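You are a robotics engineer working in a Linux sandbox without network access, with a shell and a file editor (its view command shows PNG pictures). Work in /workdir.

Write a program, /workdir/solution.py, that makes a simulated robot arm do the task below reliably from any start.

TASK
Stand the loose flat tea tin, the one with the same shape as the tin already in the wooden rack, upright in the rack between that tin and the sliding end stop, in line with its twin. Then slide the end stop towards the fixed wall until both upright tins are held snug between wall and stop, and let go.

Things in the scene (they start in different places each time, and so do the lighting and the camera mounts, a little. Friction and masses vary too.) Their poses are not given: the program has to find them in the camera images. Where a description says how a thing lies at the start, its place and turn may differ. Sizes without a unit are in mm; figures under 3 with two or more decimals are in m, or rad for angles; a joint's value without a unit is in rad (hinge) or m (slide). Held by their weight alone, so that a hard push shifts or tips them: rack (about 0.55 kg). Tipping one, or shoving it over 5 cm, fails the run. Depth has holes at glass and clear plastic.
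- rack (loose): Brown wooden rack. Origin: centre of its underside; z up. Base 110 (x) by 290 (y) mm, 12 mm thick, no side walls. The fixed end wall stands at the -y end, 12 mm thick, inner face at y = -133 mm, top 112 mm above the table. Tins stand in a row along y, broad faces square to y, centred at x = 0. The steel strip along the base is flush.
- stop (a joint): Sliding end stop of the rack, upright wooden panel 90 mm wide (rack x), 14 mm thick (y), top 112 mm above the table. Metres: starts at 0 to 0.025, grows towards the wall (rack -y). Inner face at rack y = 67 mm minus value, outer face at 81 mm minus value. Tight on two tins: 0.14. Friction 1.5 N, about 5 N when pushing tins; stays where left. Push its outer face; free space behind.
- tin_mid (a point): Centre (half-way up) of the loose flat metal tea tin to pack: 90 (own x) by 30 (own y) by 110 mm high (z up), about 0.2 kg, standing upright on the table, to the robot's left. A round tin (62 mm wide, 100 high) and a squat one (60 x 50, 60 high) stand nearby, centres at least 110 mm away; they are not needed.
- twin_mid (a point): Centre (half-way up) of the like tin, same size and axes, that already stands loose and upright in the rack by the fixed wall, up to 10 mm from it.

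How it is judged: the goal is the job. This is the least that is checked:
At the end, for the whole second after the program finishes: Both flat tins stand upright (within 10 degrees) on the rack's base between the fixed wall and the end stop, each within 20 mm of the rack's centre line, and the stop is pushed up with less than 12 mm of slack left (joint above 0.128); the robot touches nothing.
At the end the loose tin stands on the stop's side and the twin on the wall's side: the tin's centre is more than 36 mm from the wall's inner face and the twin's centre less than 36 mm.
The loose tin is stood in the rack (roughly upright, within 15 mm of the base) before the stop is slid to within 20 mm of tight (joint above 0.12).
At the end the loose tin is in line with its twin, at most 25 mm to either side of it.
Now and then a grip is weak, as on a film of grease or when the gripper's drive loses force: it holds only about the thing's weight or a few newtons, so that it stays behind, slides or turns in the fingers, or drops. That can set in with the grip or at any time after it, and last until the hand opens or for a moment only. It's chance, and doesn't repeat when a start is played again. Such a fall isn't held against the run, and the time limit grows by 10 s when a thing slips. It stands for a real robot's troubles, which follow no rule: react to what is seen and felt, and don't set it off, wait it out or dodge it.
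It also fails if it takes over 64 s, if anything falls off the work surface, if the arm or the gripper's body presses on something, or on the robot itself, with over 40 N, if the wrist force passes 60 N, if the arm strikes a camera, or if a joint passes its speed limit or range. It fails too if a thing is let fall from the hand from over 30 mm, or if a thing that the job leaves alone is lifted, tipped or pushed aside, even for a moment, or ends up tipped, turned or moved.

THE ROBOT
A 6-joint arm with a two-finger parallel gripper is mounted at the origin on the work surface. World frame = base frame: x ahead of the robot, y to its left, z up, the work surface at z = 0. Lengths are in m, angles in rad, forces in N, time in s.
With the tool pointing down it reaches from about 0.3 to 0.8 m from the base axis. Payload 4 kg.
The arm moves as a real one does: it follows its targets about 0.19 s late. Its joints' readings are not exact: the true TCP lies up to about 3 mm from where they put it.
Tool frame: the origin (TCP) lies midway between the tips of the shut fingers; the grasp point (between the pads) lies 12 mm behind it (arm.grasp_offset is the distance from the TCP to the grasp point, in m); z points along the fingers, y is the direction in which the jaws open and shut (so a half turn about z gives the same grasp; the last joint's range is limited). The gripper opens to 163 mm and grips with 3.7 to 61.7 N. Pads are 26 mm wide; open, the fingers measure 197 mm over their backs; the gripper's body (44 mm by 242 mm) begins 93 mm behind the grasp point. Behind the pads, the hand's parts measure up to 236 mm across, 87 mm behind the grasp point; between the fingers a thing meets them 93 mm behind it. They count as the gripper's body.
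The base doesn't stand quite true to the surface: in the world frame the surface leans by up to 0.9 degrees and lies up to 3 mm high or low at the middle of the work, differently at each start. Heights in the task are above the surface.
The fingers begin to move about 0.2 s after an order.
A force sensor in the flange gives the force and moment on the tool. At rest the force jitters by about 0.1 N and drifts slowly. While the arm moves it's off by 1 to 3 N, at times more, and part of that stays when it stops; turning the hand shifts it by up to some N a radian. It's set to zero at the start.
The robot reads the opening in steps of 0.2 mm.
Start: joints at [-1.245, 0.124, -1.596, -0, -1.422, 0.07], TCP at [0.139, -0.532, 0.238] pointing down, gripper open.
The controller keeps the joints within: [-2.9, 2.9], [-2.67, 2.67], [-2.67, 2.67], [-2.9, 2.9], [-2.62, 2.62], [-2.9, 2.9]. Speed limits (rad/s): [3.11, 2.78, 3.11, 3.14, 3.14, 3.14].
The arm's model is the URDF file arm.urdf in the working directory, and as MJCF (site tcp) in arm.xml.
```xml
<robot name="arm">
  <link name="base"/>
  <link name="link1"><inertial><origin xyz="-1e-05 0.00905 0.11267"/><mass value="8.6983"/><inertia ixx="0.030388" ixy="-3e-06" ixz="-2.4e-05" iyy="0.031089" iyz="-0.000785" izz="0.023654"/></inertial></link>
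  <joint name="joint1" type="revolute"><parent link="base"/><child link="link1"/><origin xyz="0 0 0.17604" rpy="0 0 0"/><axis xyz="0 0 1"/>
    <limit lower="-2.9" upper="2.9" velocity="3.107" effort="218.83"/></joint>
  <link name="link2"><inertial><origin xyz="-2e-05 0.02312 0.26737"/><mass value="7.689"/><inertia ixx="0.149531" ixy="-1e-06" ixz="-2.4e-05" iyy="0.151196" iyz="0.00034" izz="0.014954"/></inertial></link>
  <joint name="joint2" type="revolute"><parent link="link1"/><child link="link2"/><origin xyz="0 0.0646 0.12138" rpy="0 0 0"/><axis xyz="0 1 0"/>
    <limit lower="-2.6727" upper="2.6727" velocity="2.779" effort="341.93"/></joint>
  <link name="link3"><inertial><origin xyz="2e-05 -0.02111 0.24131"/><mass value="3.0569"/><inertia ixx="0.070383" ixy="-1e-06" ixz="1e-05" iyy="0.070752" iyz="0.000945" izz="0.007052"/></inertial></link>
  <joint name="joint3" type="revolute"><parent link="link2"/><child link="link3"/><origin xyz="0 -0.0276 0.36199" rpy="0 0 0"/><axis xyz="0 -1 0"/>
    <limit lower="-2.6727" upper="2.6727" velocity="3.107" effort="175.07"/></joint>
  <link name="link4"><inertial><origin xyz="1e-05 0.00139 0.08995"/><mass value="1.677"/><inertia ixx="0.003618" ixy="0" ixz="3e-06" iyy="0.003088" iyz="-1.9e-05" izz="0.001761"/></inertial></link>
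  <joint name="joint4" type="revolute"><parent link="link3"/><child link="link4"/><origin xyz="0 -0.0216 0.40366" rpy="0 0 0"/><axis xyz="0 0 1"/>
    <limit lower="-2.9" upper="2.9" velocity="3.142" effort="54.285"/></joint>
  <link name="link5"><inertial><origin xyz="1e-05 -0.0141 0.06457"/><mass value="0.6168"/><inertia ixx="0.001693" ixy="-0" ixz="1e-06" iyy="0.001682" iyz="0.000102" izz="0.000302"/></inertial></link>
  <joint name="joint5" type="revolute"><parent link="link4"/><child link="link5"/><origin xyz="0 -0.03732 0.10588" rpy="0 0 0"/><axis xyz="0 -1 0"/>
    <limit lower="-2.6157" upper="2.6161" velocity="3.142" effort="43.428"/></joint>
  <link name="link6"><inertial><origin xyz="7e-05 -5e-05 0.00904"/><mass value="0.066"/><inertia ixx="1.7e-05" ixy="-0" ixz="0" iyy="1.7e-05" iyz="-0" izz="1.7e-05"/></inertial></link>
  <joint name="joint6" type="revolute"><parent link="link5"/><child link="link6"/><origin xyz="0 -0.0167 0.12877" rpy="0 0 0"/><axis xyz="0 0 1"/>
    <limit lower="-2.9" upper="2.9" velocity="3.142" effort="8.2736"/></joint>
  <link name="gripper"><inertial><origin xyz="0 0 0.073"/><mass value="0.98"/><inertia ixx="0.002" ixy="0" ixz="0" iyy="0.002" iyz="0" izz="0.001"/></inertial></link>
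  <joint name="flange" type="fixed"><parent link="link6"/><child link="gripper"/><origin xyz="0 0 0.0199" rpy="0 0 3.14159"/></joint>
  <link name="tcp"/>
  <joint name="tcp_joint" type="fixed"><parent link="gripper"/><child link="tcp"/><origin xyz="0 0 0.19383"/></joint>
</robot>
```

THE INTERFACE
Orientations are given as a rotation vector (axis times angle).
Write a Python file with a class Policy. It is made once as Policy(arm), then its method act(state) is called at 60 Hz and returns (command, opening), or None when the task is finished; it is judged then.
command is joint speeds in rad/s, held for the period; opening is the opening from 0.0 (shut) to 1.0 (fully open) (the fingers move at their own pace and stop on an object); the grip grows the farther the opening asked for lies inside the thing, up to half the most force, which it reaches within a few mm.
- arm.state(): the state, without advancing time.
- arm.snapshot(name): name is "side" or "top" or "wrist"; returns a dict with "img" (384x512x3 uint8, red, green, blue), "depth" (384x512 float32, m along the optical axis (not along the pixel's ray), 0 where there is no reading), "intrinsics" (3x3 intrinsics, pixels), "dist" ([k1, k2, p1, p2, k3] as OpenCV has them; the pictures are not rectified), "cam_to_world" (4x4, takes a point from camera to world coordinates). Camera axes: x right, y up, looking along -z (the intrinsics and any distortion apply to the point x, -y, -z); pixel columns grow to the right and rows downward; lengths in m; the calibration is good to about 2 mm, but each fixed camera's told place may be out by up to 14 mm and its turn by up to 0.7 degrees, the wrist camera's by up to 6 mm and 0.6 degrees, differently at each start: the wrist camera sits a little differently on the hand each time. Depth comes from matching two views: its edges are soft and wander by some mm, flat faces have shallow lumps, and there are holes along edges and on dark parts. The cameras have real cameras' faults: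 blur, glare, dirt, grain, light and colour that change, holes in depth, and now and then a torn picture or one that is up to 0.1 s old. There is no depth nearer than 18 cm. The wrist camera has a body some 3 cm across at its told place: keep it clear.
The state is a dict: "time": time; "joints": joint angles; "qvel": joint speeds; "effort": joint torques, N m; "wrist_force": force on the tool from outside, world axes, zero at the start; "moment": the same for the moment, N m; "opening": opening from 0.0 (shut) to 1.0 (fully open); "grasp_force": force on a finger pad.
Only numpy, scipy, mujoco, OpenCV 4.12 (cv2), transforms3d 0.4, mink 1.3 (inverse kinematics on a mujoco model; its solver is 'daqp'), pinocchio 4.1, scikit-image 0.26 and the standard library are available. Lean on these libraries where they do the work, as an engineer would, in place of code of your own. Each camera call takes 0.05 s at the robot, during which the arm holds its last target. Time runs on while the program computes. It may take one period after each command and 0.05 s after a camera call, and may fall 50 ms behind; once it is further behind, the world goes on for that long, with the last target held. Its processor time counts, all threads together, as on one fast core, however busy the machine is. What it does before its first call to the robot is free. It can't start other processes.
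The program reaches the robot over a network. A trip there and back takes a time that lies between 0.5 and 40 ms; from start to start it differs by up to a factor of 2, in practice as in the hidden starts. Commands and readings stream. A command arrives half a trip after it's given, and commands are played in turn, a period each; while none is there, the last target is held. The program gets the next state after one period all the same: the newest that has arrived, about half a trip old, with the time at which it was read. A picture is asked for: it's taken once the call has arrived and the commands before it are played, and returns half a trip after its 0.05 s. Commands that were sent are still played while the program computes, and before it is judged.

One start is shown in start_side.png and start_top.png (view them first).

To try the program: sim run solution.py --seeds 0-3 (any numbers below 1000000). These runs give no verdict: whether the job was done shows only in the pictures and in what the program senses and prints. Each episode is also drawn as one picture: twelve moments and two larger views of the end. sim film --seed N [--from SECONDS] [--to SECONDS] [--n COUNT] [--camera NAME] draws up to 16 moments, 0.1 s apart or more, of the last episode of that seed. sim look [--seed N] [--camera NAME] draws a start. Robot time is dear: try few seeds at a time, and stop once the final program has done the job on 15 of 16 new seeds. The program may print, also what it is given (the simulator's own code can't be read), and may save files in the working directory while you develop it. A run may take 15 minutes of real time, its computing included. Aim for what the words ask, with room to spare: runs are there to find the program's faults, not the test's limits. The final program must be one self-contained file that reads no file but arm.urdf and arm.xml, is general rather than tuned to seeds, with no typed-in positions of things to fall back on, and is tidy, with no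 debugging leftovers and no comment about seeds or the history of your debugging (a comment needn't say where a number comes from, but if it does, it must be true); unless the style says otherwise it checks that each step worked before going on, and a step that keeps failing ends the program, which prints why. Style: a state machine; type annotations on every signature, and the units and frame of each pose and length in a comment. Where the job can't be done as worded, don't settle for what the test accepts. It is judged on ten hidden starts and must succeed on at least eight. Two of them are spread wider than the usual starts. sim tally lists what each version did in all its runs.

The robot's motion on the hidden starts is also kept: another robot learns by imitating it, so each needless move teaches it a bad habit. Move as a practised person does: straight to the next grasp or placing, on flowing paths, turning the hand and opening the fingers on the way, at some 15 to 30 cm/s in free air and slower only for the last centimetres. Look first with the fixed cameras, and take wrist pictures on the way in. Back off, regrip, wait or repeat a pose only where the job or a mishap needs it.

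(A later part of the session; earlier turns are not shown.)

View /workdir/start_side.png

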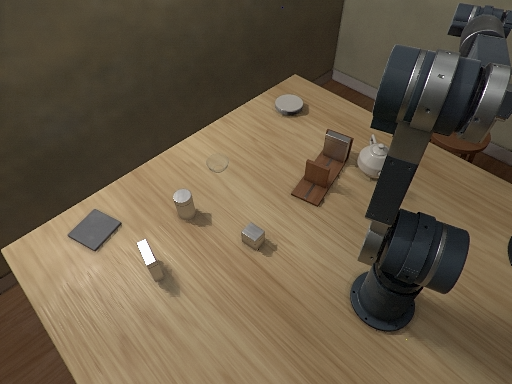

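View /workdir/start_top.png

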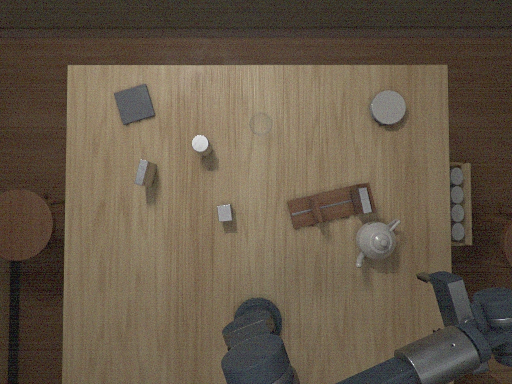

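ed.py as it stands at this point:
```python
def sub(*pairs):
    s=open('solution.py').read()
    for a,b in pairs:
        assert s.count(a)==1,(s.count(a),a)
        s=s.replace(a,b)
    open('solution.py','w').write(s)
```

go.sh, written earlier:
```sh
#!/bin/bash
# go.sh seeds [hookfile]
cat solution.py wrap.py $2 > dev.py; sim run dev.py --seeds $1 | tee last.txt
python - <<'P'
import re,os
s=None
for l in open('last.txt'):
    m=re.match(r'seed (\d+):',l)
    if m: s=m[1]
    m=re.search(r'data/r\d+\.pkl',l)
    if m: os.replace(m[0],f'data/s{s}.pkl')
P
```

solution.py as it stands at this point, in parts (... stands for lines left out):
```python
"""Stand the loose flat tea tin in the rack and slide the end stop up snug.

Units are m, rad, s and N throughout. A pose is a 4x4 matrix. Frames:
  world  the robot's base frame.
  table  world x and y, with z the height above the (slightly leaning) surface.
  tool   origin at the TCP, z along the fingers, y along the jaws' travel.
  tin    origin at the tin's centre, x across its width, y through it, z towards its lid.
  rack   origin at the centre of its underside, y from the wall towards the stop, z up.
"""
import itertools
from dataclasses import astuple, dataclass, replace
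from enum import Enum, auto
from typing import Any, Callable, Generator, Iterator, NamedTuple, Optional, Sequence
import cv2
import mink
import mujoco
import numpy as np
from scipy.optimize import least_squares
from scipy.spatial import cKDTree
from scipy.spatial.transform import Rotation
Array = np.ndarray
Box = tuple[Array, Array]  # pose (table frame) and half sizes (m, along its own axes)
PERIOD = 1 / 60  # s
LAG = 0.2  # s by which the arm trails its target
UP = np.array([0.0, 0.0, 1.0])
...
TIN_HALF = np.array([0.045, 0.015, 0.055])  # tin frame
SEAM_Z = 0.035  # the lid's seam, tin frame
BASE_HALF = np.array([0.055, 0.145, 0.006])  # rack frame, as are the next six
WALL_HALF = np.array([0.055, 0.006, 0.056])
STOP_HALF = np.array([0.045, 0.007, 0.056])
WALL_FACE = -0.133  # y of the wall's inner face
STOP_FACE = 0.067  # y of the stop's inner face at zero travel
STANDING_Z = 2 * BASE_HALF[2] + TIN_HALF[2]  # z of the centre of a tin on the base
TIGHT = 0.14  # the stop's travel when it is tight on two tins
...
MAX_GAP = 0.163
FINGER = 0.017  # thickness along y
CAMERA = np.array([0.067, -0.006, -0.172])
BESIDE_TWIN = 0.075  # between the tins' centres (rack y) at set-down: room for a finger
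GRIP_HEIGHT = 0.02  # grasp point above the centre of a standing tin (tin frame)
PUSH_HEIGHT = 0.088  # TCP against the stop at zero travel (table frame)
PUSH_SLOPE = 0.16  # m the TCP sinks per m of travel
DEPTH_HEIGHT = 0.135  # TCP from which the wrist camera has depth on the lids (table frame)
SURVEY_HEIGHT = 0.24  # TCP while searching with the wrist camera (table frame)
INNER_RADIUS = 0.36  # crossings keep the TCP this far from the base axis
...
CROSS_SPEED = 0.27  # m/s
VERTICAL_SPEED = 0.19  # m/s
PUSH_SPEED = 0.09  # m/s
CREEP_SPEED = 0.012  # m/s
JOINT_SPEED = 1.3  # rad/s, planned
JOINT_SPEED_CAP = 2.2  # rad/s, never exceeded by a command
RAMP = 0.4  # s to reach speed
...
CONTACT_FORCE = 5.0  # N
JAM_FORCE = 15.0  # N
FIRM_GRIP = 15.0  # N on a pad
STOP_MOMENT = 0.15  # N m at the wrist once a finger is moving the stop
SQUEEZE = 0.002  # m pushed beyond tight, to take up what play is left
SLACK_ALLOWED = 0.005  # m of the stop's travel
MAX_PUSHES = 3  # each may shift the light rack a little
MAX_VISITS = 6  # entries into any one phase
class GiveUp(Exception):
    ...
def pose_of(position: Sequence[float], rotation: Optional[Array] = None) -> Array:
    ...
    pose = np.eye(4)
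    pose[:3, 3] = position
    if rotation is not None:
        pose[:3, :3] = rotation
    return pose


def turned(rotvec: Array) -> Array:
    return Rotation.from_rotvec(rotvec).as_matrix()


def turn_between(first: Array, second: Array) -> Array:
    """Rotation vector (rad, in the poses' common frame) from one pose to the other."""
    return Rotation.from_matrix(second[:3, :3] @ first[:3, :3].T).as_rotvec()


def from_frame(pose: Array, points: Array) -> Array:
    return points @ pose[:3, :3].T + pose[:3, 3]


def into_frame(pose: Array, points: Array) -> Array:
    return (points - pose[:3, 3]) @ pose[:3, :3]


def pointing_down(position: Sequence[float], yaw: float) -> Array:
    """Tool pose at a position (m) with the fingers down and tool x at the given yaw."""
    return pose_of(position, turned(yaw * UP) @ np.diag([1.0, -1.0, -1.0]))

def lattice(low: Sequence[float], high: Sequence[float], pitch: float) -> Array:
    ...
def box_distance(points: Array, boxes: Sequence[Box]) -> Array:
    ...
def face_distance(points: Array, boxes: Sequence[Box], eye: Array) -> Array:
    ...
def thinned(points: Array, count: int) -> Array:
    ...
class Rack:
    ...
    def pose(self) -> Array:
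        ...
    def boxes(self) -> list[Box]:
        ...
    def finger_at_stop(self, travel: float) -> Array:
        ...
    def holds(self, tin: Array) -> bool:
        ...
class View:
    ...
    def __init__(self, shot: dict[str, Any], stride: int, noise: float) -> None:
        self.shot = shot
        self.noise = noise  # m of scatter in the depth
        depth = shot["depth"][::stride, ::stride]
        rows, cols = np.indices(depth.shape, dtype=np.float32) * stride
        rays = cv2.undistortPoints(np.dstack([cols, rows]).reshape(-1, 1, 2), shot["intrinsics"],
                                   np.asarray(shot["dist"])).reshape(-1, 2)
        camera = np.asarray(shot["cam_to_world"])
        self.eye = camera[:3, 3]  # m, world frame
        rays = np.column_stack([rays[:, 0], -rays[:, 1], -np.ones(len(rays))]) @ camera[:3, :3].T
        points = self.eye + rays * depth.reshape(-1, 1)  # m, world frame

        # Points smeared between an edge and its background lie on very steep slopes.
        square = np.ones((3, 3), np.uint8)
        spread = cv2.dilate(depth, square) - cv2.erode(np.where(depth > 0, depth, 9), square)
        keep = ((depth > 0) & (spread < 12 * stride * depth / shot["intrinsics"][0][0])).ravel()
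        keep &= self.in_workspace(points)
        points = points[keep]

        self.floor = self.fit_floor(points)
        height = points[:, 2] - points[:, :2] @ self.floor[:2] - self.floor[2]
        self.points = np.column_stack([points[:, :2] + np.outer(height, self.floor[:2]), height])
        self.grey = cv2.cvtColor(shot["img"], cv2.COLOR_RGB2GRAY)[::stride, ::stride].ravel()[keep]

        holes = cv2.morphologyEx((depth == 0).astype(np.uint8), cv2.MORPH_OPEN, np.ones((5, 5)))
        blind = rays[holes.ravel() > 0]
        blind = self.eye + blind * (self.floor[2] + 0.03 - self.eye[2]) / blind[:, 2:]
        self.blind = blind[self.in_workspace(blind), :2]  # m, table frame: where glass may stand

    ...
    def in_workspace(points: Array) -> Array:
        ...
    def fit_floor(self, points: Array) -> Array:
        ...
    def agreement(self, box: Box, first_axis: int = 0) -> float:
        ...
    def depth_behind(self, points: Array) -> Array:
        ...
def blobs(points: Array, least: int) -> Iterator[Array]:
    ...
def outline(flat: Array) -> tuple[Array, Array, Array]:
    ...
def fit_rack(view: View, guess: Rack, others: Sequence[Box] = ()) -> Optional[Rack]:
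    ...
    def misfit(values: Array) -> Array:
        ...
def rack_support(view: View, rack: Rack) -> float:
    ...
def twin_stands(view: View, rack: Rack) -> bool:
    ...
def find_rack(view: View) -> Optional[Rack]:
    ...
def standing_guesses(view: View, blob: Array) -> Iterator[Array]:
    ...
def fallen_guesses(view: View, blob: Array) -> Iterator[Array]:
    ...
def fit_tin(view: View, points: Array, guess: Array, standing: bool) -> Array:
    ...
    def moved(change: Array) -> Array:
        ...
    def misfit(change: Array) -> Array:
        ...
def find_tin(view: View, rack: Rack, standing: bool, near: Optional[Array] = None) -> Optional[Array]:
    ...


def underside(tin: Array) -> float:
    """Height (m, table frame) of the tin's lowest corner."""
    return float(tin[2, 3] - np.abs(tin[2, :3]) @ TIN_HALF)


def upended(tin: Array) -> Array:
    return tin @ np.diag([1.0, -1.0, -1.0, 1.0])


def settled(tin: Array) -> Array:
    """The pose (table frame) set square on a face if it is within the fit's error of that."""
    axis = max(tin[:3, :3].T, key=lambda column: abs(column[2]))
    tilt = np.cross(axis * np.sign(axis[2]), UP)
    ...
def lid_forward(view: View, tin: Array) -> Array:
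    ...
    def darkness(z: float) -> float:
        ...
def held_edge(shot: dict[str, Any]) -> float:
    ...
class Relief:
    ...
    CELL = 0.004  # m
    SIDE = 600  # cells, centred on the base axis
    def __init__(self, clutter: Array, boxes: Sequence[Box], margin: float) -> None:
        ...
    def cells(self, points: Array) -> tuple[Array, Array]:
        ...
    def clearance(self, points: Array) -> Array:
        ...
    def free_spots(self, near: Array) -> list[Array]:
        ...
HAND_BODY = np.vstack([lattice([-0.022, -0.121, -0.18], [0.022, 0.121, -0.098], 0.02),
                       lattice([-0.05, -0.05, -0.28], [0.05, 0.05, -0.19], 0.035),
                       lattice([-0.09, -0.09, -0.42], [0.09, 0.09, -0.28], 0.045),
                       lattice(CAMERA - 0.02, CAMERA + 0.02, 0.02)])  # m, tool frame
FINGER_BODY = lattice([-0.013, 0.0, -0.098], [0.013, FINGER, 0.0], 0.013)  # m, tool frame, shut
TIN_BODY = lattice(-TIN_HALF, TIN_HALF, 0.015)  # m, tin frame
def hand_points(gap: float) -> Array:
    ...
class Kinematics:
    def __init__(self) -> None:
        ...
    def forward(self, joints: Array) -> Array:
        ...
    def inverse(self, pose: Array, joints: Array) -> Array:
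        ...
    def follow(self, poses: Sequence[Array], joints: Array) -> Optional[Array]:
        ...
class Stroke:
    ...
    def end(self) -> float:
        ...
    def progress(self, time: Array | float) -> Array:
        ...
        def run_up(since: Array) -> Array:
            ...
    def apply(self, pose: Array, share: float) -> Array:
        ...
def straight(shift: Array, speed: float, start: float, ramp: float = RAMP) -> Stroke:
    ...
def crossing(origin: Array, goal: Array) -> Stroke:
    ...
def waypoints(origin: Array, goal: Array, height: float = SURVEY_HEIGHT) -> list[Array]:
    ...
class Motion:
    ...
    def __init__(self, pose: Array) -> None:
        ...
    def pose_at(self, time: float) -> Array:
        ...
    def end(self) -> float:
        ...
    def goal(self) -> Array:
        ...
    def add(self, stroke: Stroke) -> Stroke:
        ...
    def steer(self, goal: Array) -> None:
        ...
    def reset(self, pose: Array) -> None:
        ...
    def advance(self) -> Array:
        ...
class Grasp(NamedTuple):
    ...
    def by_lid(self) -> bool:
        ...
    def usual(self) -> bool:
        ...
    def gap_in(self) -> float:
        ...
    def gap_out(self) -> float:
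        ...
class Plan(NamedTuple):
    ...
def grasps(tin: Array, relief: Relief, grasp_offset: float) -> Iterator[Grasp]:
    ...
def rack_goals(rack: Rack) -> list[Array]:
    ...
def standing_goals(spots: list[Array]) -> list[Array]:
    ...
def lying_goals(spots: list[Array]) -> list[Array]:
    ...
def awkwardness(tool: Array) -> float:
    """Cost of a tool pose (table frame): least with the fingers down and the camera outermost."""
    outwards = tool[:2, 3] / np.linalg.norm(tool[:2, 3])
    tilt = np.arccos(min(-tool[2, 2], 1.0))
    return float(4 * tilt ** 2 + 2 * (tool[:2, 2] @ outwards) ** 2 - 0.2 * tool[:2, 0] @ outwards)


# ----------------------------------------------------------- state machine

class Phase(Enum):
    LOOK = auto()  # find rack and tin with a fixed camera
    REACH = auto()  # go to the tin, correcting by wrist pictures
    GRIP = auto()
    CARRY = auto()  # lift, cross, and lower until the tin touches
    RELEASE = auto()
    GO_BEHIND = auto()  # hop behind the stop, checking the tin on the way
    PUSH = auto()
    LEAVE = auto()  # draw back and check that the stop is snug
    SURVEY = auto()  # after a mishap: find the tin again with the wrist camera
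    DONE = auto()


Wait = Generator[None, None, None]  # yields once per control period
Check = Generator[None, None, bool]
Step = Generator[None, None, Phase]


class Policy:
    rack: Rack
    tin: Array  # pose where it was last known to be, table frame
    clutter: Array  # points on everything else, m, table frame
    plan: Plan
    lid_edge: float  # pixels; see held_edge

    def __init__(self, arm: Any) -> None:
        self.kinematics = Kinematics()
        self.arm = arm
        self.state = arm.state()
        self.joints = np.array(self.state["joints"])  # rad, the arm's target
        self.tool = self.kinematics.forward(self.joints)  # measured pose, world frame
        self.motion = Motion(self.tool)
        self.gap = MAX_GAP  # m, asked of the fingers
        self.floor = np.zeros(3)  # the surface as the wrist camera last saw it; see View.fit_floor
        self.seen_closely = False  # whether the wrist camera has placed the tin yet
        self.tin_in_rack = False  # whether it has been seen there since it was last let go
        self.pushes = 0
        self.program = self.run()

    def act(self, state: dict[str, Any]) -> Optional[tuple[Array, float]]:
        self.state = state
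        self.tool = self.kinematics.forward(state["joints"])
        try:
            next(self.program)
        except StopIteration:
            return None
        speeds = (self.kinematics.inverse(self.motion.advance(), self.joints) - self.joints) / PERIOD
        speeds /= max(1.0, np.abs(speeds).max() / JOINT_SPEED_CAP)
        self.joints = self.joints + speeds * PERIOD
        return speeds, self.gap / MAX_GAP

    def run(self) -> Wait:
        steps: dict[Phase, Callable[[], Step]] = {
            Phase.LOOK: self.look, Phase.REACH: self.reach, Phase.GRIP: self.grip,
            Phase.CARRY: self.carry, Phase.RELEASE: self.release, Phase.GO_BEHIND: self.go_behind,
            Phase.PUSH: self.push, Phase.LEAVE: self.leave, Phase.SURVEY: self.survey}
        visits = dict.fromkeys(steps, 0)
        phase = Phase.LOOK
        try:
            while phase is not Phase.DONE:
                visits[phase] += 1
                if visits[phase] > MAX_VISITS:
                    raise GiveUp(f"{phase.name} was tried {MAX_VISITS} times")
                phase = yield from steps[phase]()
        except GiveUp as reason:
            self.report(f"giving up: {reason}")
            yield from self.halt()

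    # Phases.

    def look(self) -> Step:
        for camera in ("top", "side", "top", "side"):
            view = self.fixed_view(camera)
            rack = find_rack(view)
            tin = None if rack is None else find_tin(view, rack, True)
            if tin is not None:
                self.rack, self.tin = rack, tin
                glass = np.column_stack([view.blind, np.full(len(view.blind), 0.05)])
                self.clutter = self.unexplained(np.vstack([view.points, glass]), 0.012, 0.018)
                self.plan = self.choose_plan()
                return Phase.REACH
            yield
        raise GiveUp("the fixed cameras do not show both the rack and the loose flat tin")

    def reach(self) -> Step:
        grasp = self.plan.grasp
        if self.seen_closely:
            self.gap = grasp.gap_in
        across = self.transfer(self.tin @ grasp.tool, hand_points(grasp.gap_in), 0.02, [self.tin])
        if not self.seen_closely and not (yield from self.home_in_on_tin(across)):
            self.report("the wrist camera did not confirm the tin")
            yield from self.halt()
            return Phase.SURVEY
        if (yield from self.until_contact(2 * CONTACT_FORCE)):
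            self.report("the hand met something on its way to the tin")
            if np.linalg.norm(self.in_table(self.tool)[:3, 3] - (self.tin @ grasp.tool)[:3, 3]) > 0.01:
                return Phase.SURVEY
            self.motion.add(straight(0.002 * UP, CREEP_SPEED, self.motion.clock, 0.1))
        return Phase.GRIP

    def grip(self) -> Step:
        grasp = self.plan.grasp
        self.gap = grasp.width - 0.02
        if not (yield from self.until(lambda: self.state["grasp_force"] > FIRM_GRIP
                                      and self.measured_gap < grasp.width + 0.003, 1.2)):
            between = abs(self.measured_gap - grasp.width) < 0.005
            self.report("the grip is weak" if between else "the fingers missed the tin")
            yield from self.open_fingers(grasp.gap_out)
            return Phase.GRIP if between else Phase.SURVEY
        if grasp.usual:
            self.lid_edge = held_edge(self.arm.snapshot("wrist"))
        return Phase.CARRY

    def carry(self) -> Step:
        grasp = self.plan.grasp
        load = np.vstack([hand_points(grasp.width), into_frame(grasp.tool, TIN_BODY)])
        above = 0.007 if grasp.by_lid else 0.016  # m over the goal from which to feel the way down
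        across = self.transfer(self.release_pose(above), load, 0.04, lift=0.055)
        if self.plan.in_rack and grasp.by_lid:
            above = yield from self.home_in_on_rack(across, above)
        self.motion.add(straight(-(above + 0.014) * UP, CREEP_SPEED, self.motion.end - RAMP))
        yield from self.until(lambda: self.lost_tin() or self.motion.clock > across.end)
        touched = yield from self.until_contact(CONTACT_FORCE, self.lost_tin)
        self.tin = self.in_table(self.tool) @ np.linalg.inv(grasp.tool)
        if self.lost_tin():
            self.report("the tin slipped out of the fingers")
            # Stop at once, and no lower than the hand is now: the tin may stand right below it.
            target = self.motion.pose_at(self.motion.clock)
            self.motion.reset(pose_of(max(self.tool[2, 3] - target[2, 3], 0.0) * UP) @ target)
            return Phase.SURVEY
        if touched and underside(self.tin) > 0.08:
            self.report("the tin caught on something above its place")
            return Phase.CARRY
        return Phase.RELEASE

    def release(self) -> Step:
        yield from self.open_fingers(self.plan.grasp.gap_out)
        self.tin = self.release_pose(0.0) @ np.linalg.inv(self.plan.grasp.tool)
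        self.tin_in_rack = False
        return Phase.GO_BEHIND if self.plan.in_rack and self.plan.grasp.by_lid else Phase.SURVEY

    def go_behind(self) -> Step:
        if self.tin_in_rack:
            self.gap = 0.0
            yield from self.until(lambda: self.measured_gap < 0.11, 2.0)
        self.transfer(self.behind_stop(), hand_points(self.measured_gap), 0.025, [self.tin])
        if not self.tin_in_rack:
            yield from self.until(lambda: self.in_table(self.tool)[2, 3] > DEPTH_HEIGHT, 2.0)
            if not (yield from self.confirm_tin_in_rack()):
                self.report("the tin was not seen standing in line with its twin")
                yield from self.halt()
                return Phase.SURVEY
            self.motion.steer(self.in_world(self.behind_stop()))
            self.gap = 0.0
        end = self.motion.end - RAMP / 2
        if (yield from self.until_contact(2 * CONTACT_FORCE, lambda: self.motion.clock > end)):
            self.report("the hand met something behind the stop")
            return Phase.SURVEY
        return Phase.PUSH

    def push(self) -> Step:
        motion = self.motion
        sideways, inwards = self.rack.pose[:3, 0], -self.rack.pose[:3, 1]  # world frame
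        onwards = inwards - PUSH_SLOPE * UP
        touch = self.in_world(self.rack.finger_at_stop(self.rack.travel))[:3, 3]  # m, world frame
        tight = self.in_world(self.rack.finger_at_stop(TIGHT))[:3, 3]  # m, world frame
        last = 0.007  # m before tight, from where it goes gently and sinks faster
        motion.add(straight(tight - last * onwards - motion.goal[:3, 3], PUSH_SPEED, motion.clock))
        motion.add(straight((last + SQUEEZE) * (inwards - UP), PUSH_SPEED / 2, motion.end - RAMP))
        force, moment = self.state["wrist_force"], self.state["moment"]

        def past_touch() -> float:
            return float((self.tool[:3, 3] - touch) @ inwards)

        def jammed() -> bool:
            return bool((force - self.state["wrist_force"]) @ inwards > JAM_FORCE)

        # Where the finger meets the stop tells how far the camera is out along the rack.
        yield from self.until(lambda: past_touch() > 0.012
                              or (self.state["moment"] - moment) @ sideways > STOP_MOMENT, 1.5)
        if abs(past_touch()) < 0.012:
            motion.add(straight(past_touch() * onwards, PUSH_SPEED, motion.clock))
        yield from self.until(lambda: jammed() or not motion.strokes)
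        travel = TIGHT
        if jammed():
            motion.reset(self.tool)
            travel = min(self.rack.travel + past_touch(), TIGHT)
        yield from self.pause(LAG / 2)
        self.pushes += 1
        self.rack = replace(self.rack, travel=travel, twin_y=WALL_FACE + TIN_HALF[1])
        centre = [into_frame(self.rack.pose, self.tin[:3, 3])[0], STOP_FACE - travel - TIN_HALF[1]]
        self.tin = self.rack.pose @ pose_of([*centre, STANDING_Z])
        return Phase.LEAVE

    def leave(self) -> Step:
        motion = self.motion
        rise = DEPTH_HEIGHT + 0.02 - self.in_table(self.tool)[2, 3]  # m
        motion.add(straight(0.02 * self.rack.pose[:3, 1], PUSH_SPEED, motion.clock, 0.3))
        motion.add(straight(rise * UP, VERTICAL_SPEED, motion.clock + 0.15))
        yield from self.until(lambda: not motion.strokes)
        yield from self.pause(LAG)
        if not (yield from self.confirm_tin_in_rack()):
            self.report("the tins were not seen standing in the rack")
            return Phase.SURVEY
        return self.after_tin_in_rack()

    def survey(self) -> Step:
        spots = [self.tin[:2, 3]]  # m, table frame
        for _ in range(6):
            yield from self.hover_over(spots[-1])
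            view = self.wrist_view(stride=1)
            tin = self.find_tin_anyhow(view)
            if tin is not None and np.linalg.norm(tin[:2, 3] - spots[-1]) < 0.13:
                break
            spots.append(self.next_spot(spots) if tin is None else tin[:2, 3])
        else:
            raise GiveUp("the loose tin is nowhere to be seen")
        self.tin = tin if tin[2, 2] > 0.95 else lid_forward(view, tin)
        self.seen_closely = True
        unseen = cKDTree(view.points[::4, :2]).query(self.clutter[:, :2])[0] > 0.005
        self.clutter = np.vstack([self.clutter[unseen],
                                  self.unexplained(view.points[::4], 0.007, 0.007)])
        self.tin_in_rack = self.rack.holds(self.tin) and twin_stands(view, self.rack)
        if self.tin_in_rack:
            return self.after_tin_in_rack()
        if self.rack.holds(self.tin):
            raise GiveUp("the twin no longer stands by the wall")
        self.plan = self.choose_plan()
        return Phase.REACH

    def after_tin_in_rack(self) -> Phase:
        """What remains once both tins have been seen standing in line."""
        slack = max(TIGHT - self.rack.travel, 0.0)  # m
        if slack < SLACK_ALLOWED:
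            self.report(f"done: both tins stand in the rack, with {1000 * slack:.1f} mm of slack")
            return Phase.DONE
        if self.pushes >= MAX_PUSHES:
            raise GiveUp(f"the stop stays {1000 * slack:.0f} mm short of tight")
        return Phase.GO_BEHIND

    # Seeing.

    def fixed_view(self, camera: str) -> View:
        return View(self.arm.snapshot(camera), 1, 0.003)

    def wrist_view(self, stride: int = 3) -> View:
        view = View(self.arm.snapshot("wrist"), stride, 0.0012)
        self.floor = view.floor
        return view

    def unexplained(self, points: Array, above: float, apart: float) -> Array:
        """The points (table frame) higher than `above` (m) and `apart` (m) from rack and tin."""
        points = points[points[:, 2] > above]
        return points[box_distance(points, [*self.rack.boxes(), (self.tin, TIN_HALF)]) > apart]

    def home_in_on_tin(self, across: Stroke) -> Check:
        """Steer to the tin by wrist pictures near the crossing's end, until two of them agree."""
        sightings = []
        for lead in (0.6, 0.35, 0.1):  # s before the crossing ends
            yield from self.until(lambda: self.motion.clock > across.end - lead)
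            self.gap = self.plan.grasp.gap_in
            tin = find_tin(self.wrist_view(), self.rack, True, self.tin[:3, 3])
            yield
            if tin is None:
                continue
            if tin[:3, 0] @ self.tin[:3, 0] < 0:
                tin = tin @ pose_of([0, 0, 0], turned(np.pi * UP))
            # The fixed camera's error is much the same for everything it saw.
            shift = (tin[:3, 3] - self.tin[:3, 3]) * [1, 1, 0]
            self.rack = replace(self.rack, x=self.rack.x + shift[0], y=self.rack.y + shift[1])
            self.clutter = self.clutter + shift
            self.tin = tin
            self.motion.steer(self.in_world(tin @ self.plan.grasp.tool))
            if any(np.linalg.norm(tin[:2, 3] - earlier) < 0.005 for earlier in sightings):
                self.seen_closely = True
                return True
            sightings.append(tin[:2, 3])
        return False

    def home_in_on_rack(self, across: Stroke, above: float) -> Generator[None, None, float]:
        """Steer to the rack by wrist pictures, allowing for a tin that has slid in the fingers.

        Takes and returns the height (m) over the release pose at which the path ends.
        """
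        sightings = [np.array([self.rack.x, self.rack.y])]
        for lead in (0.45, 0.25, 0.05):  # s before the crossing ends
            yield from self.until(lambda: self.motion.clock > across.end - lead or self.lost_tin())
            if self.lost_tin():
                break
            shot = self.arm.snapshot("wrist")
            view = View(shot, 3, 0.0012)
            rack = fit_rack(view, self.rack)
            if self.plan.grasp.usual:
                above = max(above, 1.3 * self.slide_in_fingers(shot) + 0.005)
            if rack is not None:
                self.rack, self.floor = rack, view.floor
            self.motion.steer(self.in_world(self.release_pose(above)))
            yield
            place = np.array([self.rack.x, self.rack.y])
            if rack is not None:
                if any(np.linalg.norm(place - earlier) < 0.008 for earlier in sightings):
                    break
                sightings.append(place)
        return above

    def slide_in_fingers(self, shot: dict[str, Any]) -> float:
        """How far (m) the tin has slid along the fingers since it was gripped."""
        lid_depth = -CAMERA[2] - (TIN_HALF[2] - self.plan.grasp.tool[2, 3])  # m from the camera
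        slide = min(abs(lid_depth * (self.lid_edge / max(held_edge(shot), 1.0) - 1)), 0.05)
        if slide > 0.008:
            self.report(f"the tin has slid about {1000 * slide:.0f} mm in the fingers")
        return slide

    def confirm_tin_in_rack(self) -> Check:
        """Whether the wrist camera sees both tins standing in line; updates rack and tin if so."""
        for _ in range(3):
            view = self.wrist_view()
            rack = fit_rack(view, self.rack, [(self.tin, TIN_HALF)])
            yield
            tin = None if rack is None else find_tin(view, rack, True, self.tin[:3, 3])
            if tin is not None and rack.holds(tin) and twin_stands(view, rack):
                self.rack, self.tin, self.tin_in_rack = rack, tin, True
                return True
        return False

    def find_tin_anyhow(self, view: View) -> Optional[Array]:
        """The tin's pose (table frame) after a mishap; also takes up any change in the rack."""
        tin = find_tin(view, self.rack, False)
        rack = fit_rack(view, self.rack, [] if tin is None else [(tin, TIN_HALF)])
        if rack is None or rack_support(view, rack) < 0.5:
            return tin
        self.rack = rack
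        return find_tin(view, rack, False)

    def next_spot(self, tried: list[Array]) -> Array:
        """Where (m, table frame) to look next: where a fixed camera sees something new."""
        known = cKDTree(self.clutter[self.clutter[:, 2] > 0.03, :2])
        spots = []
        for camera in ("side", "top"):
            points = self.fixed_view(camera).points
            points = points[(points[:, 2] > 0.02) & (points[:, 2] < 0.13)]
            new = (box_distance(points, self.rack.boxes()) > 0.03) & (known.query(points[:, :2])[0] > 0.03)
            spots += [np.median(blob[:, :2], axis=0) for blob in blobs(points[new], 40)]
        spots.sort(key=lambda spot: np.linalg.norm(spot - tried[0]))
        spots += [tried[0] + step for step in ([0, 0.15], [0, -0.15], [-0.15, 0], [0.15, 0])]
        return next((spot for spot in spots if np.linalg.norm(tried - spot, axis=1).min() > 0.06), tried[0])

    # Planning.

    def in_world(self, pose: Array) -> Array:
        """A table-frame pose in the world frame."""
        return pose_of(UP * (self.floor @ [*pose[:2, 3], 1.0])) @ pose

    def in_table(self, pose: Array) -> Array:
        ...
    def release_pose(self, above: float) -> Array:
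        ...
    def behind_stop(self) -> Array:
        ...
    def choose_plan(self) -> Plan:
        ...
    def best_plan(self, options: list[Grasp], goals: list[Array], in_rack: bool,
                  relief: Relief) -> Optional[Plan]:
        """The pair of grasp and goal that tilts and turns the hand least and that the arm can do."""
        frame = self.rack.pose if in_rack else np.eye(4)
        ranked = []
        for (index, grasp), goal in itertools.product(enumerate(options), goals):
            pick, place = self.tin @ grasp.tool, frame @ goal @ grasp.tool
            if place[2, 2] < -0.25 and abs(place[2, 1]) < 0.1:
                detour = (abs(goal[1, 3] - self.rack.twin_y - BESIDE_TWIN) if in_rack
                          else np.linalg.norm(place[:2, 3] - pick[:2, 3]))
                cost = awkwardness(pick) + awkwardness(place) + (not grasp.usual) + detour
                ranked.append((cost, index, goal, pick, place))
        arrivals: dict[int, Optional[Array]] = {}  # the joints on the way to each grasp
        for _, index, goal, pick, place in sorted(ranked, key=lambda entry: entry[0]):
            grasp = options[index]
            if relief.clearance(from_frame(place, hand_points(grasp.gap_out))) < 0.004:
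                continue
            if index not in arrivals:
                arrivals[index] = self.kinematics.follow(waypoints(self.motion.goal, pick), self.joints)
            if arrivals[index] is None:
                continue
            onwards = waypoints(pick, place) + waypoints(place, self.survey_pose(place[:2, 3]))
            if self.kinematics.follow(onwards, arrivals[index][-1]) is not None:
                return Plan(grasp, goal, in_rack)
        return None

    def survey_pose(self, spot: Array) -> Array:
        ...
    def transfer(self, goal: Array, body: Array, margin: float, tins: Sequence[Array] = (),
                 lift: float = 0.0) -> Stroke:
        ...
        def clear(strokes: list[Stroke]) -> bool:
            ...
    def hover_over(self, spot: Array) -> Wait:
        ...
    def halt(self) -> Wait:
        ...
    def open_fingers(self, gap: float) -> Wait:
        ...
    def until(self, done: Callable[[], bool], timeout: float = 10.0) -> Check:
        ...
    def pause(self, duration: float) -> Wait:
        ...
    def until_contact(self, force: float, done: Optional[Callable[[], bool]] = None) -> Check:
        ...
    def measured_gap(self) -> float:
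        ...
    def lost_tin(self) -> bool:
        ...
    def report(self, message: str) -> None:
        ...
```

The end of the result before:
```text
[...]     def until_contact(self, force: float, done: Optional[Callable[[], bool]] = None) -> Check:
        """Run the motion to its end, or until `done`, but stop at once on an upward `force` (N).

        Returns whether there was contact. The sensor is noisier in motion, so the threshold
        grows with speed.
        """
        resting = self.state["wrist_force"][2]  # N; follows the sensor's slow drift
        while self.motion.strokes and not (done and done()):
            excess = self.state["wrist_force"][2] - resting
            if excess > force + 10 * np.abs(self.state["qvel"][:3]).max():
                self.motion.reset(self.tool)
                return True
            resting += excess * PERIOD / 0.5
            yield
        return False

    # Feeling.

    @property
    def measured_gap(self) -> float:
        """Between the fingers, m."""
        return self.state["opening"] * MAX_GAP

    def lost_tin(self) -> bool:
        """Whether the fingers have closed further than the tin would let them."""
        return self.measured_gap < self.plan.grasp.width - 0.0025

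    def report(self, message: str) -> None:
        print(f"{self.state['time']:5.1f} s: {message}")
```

```bash
cd /workdir; python - <<'E'
from ed import sub
s=open('solution.py').read()
a=s.index('    def next_spot('); b=s.index('    # Planning.')
sub(('''        sightings = [np.array([self.rack.x, self.rack.y])]
''','''        sightings, floors = [np.array([self.rack.x, self.rack.y])], []
'''),
('''                self.rack, self.floor = rack, view.floor
''','''                # A picture that comes late on the way down shows the surface too low.
                floors.append(view.floor)
                self.rack, self.floor = rack, max(floors, key=lambda floor: floor @ [rack.x, rack.y, 1])
'''),
(s[a:b],'''    def next_spot(self, tried: list[Array]) -> Array:
        """Where (m, table frame) to look next: where a fixed camera sees something new, else nearby."""
        known = cKDTree(self.clutter[self.clutter[:, 2] > 0.03, :2])
        spots = []
        for camera in ("side", "top"):
            points = self.fixed_view(camera).points
            points = points[(points[:, 2] > 0.02) & (points[:, 2] < 0.13)]
            apart = np.minimum(box_distance(points, self.rack.boxes()), known.query(points[:, :2])[0])
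            spots += [np.median(blob[:, :2], axis=0) for blob in blobs(points[apart > 0.03], 40)]
        spots.sort(key=lambda spot: np.linalg.norm(spot - tried[0]))
        spots += [tried[0] + step for step in ([0, 0.15], [0, -0.15], [-0.15, 0], [0.15, 0])]
        untried = (spot for spot in spots if np.linalg.norm(tried - spot, axis=1).min() > 0.06)
        return next(untried, tried[0])

'''),
('''        """The pair of grasp and goal that tilts and turns the hand least and that the arm can do."""''',
'''        """The pair of grasp and goal that tilts and turns the hand least and that the arm can do.

        The goals are tin poses in the rack frame if `in_rack`, else in the table frame.
        """'''),
('''def turned(rotvec: Array) -> Array:
''','''def turned(rotvec: Array) -> Array:
    """Rotation matrix of a rotation vector (rad)."""
'''),
('''def from_frame(pose: Array, points: Array) -> Array:
''','''def from_frame(pose: Array, points: Array) -> Array:
    """Points (m) given in the pose's own frame, in the frame that the pose is given in."""
'''),
('''def into_frame(pose: Array, points: Array) -> Array:
''','''def into_frame(pose: Array, points: Array) -> Array:
    """The inverse of from_frame."""
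'''),
('''def upended(tin: Array) -> Array:
''','''def upended(tin: Array) -> Array:
    """The same box (table frame) with the lid at the other end."""
'''),
('''        self.program = self.run()''','''        self.program = self.run()'''),
('''    def fixed_view(self, camera: str) -> View:
        return View(self.arm.snapshot(camera), 1, 0.003)''','''    def fixed_view(self, camera: str) -> View:
        return View(self.arm.snapshot(camera), 1, FIXED_NOISE)'''),
('''stride, 0.0012)''','''stride, WRIST_NOISE)'''),
('''View(shot, 3, 0.0012)''','''View(shot, 3, WRIST_NOISE)'''),
('''# Pace.''','''# Scatter of the cameras' depth, m.
FIXED_NOISE = 0.003
WRIST_NOISE = 0.0012

# Pace.'''),
('''        self.points = np.column_stack([points[:, :2] + np.outer(height, self.floor[:2]), height])
''','''        foot = points[:, :2] + np.outer(height, self.floor[:2])
        self.points = np.column_stack([foot, height])  # m, table frame
'''),
('''  tin    origin''','''  tin    origin'''),
('''Units are m, rad, s and N throughout.''','''A state machine (see Phase): a fixed camera finds rack and tin, wrist pictures correct the
paths on the way in, and touch ends the set-down and gauges the push. After a slip the tin
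is found again however it lies and is stood up, by way of the table if need be.

Units are m, rad, s and N throughout.'''),
)
E
python -c "
import ast;t=ast.parse(open('solution.py').read())
for n in ast.walk(t):
    if isinstance(n,ast.FunctionDef) and (n.returns is None or any(a.annotation is None and a.arg!='self' for a in n.args.args)): print('unannotated',n.name)"; wc -l solution.py
cat > h4.py <<'E'
def hook(s,st,r):
    h=s.hook_state
    if s.ph=='carry' and 'done' not in h:
        if s.tool[2,3]>0.2: h['up']=1
        if 'up' in h and 't' not in h and s.tool[2,3]<h.setdefault('z',np.random.default_rng().uniform(.19,.2)) and s.motion.pose_at(s.motion.clock)[2,3]<s.tool[2,3]-.005: h['t']=st['time']; print('   inject',st['time'])
        if 't' in h:
            if st['time']<h['t']+0.16: return r[0],0.0308/MAX_GAP
            h['done']=1
    return r
E
./go.sh 22-23 h4.py | grep -v drawn; python plot.py 22 23
```

View /workdir/m.png

```text
1296 solution.py
seed 22: stopped at 6.07 s: the force at the wrist passed 60 N (6.07 s, 0.06 s of it while the program computed)
  peaks (forces smoothed over 0.04 s; joint_speed as a share of its limit): {'wrist_N': 60.71, 'joint_speed': 0.33}
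  printed:
       inject 5.625
      6.0 s: the tin slipped out of the fingers
seed 23: stopped at 7.61 s: the force at the wrist passed 60 N (7.61 s, 0.06 s of it while the program computed)
  peaks (forces smoothed over 0.04 s; joint_speed as a share of its limit): {'wrist_N': 72.09, 'joint_speed': 0.24}
  printed:
       inject 7.175
      7.6 s: the tin slipped out of the fingers
2 run
Traceback (most recent call last):
  File "/workdir/plot.py", line 10, in <module>
    log,pics=pickle.load(open(f'data/s{s}.pkl','rb'))
                         ~~~~^^^^^^^^^^^^^^^^^^^^^^^
FileNotFoundError: [Errno 2] No such file or directory: 'data/s22.pkl'
```

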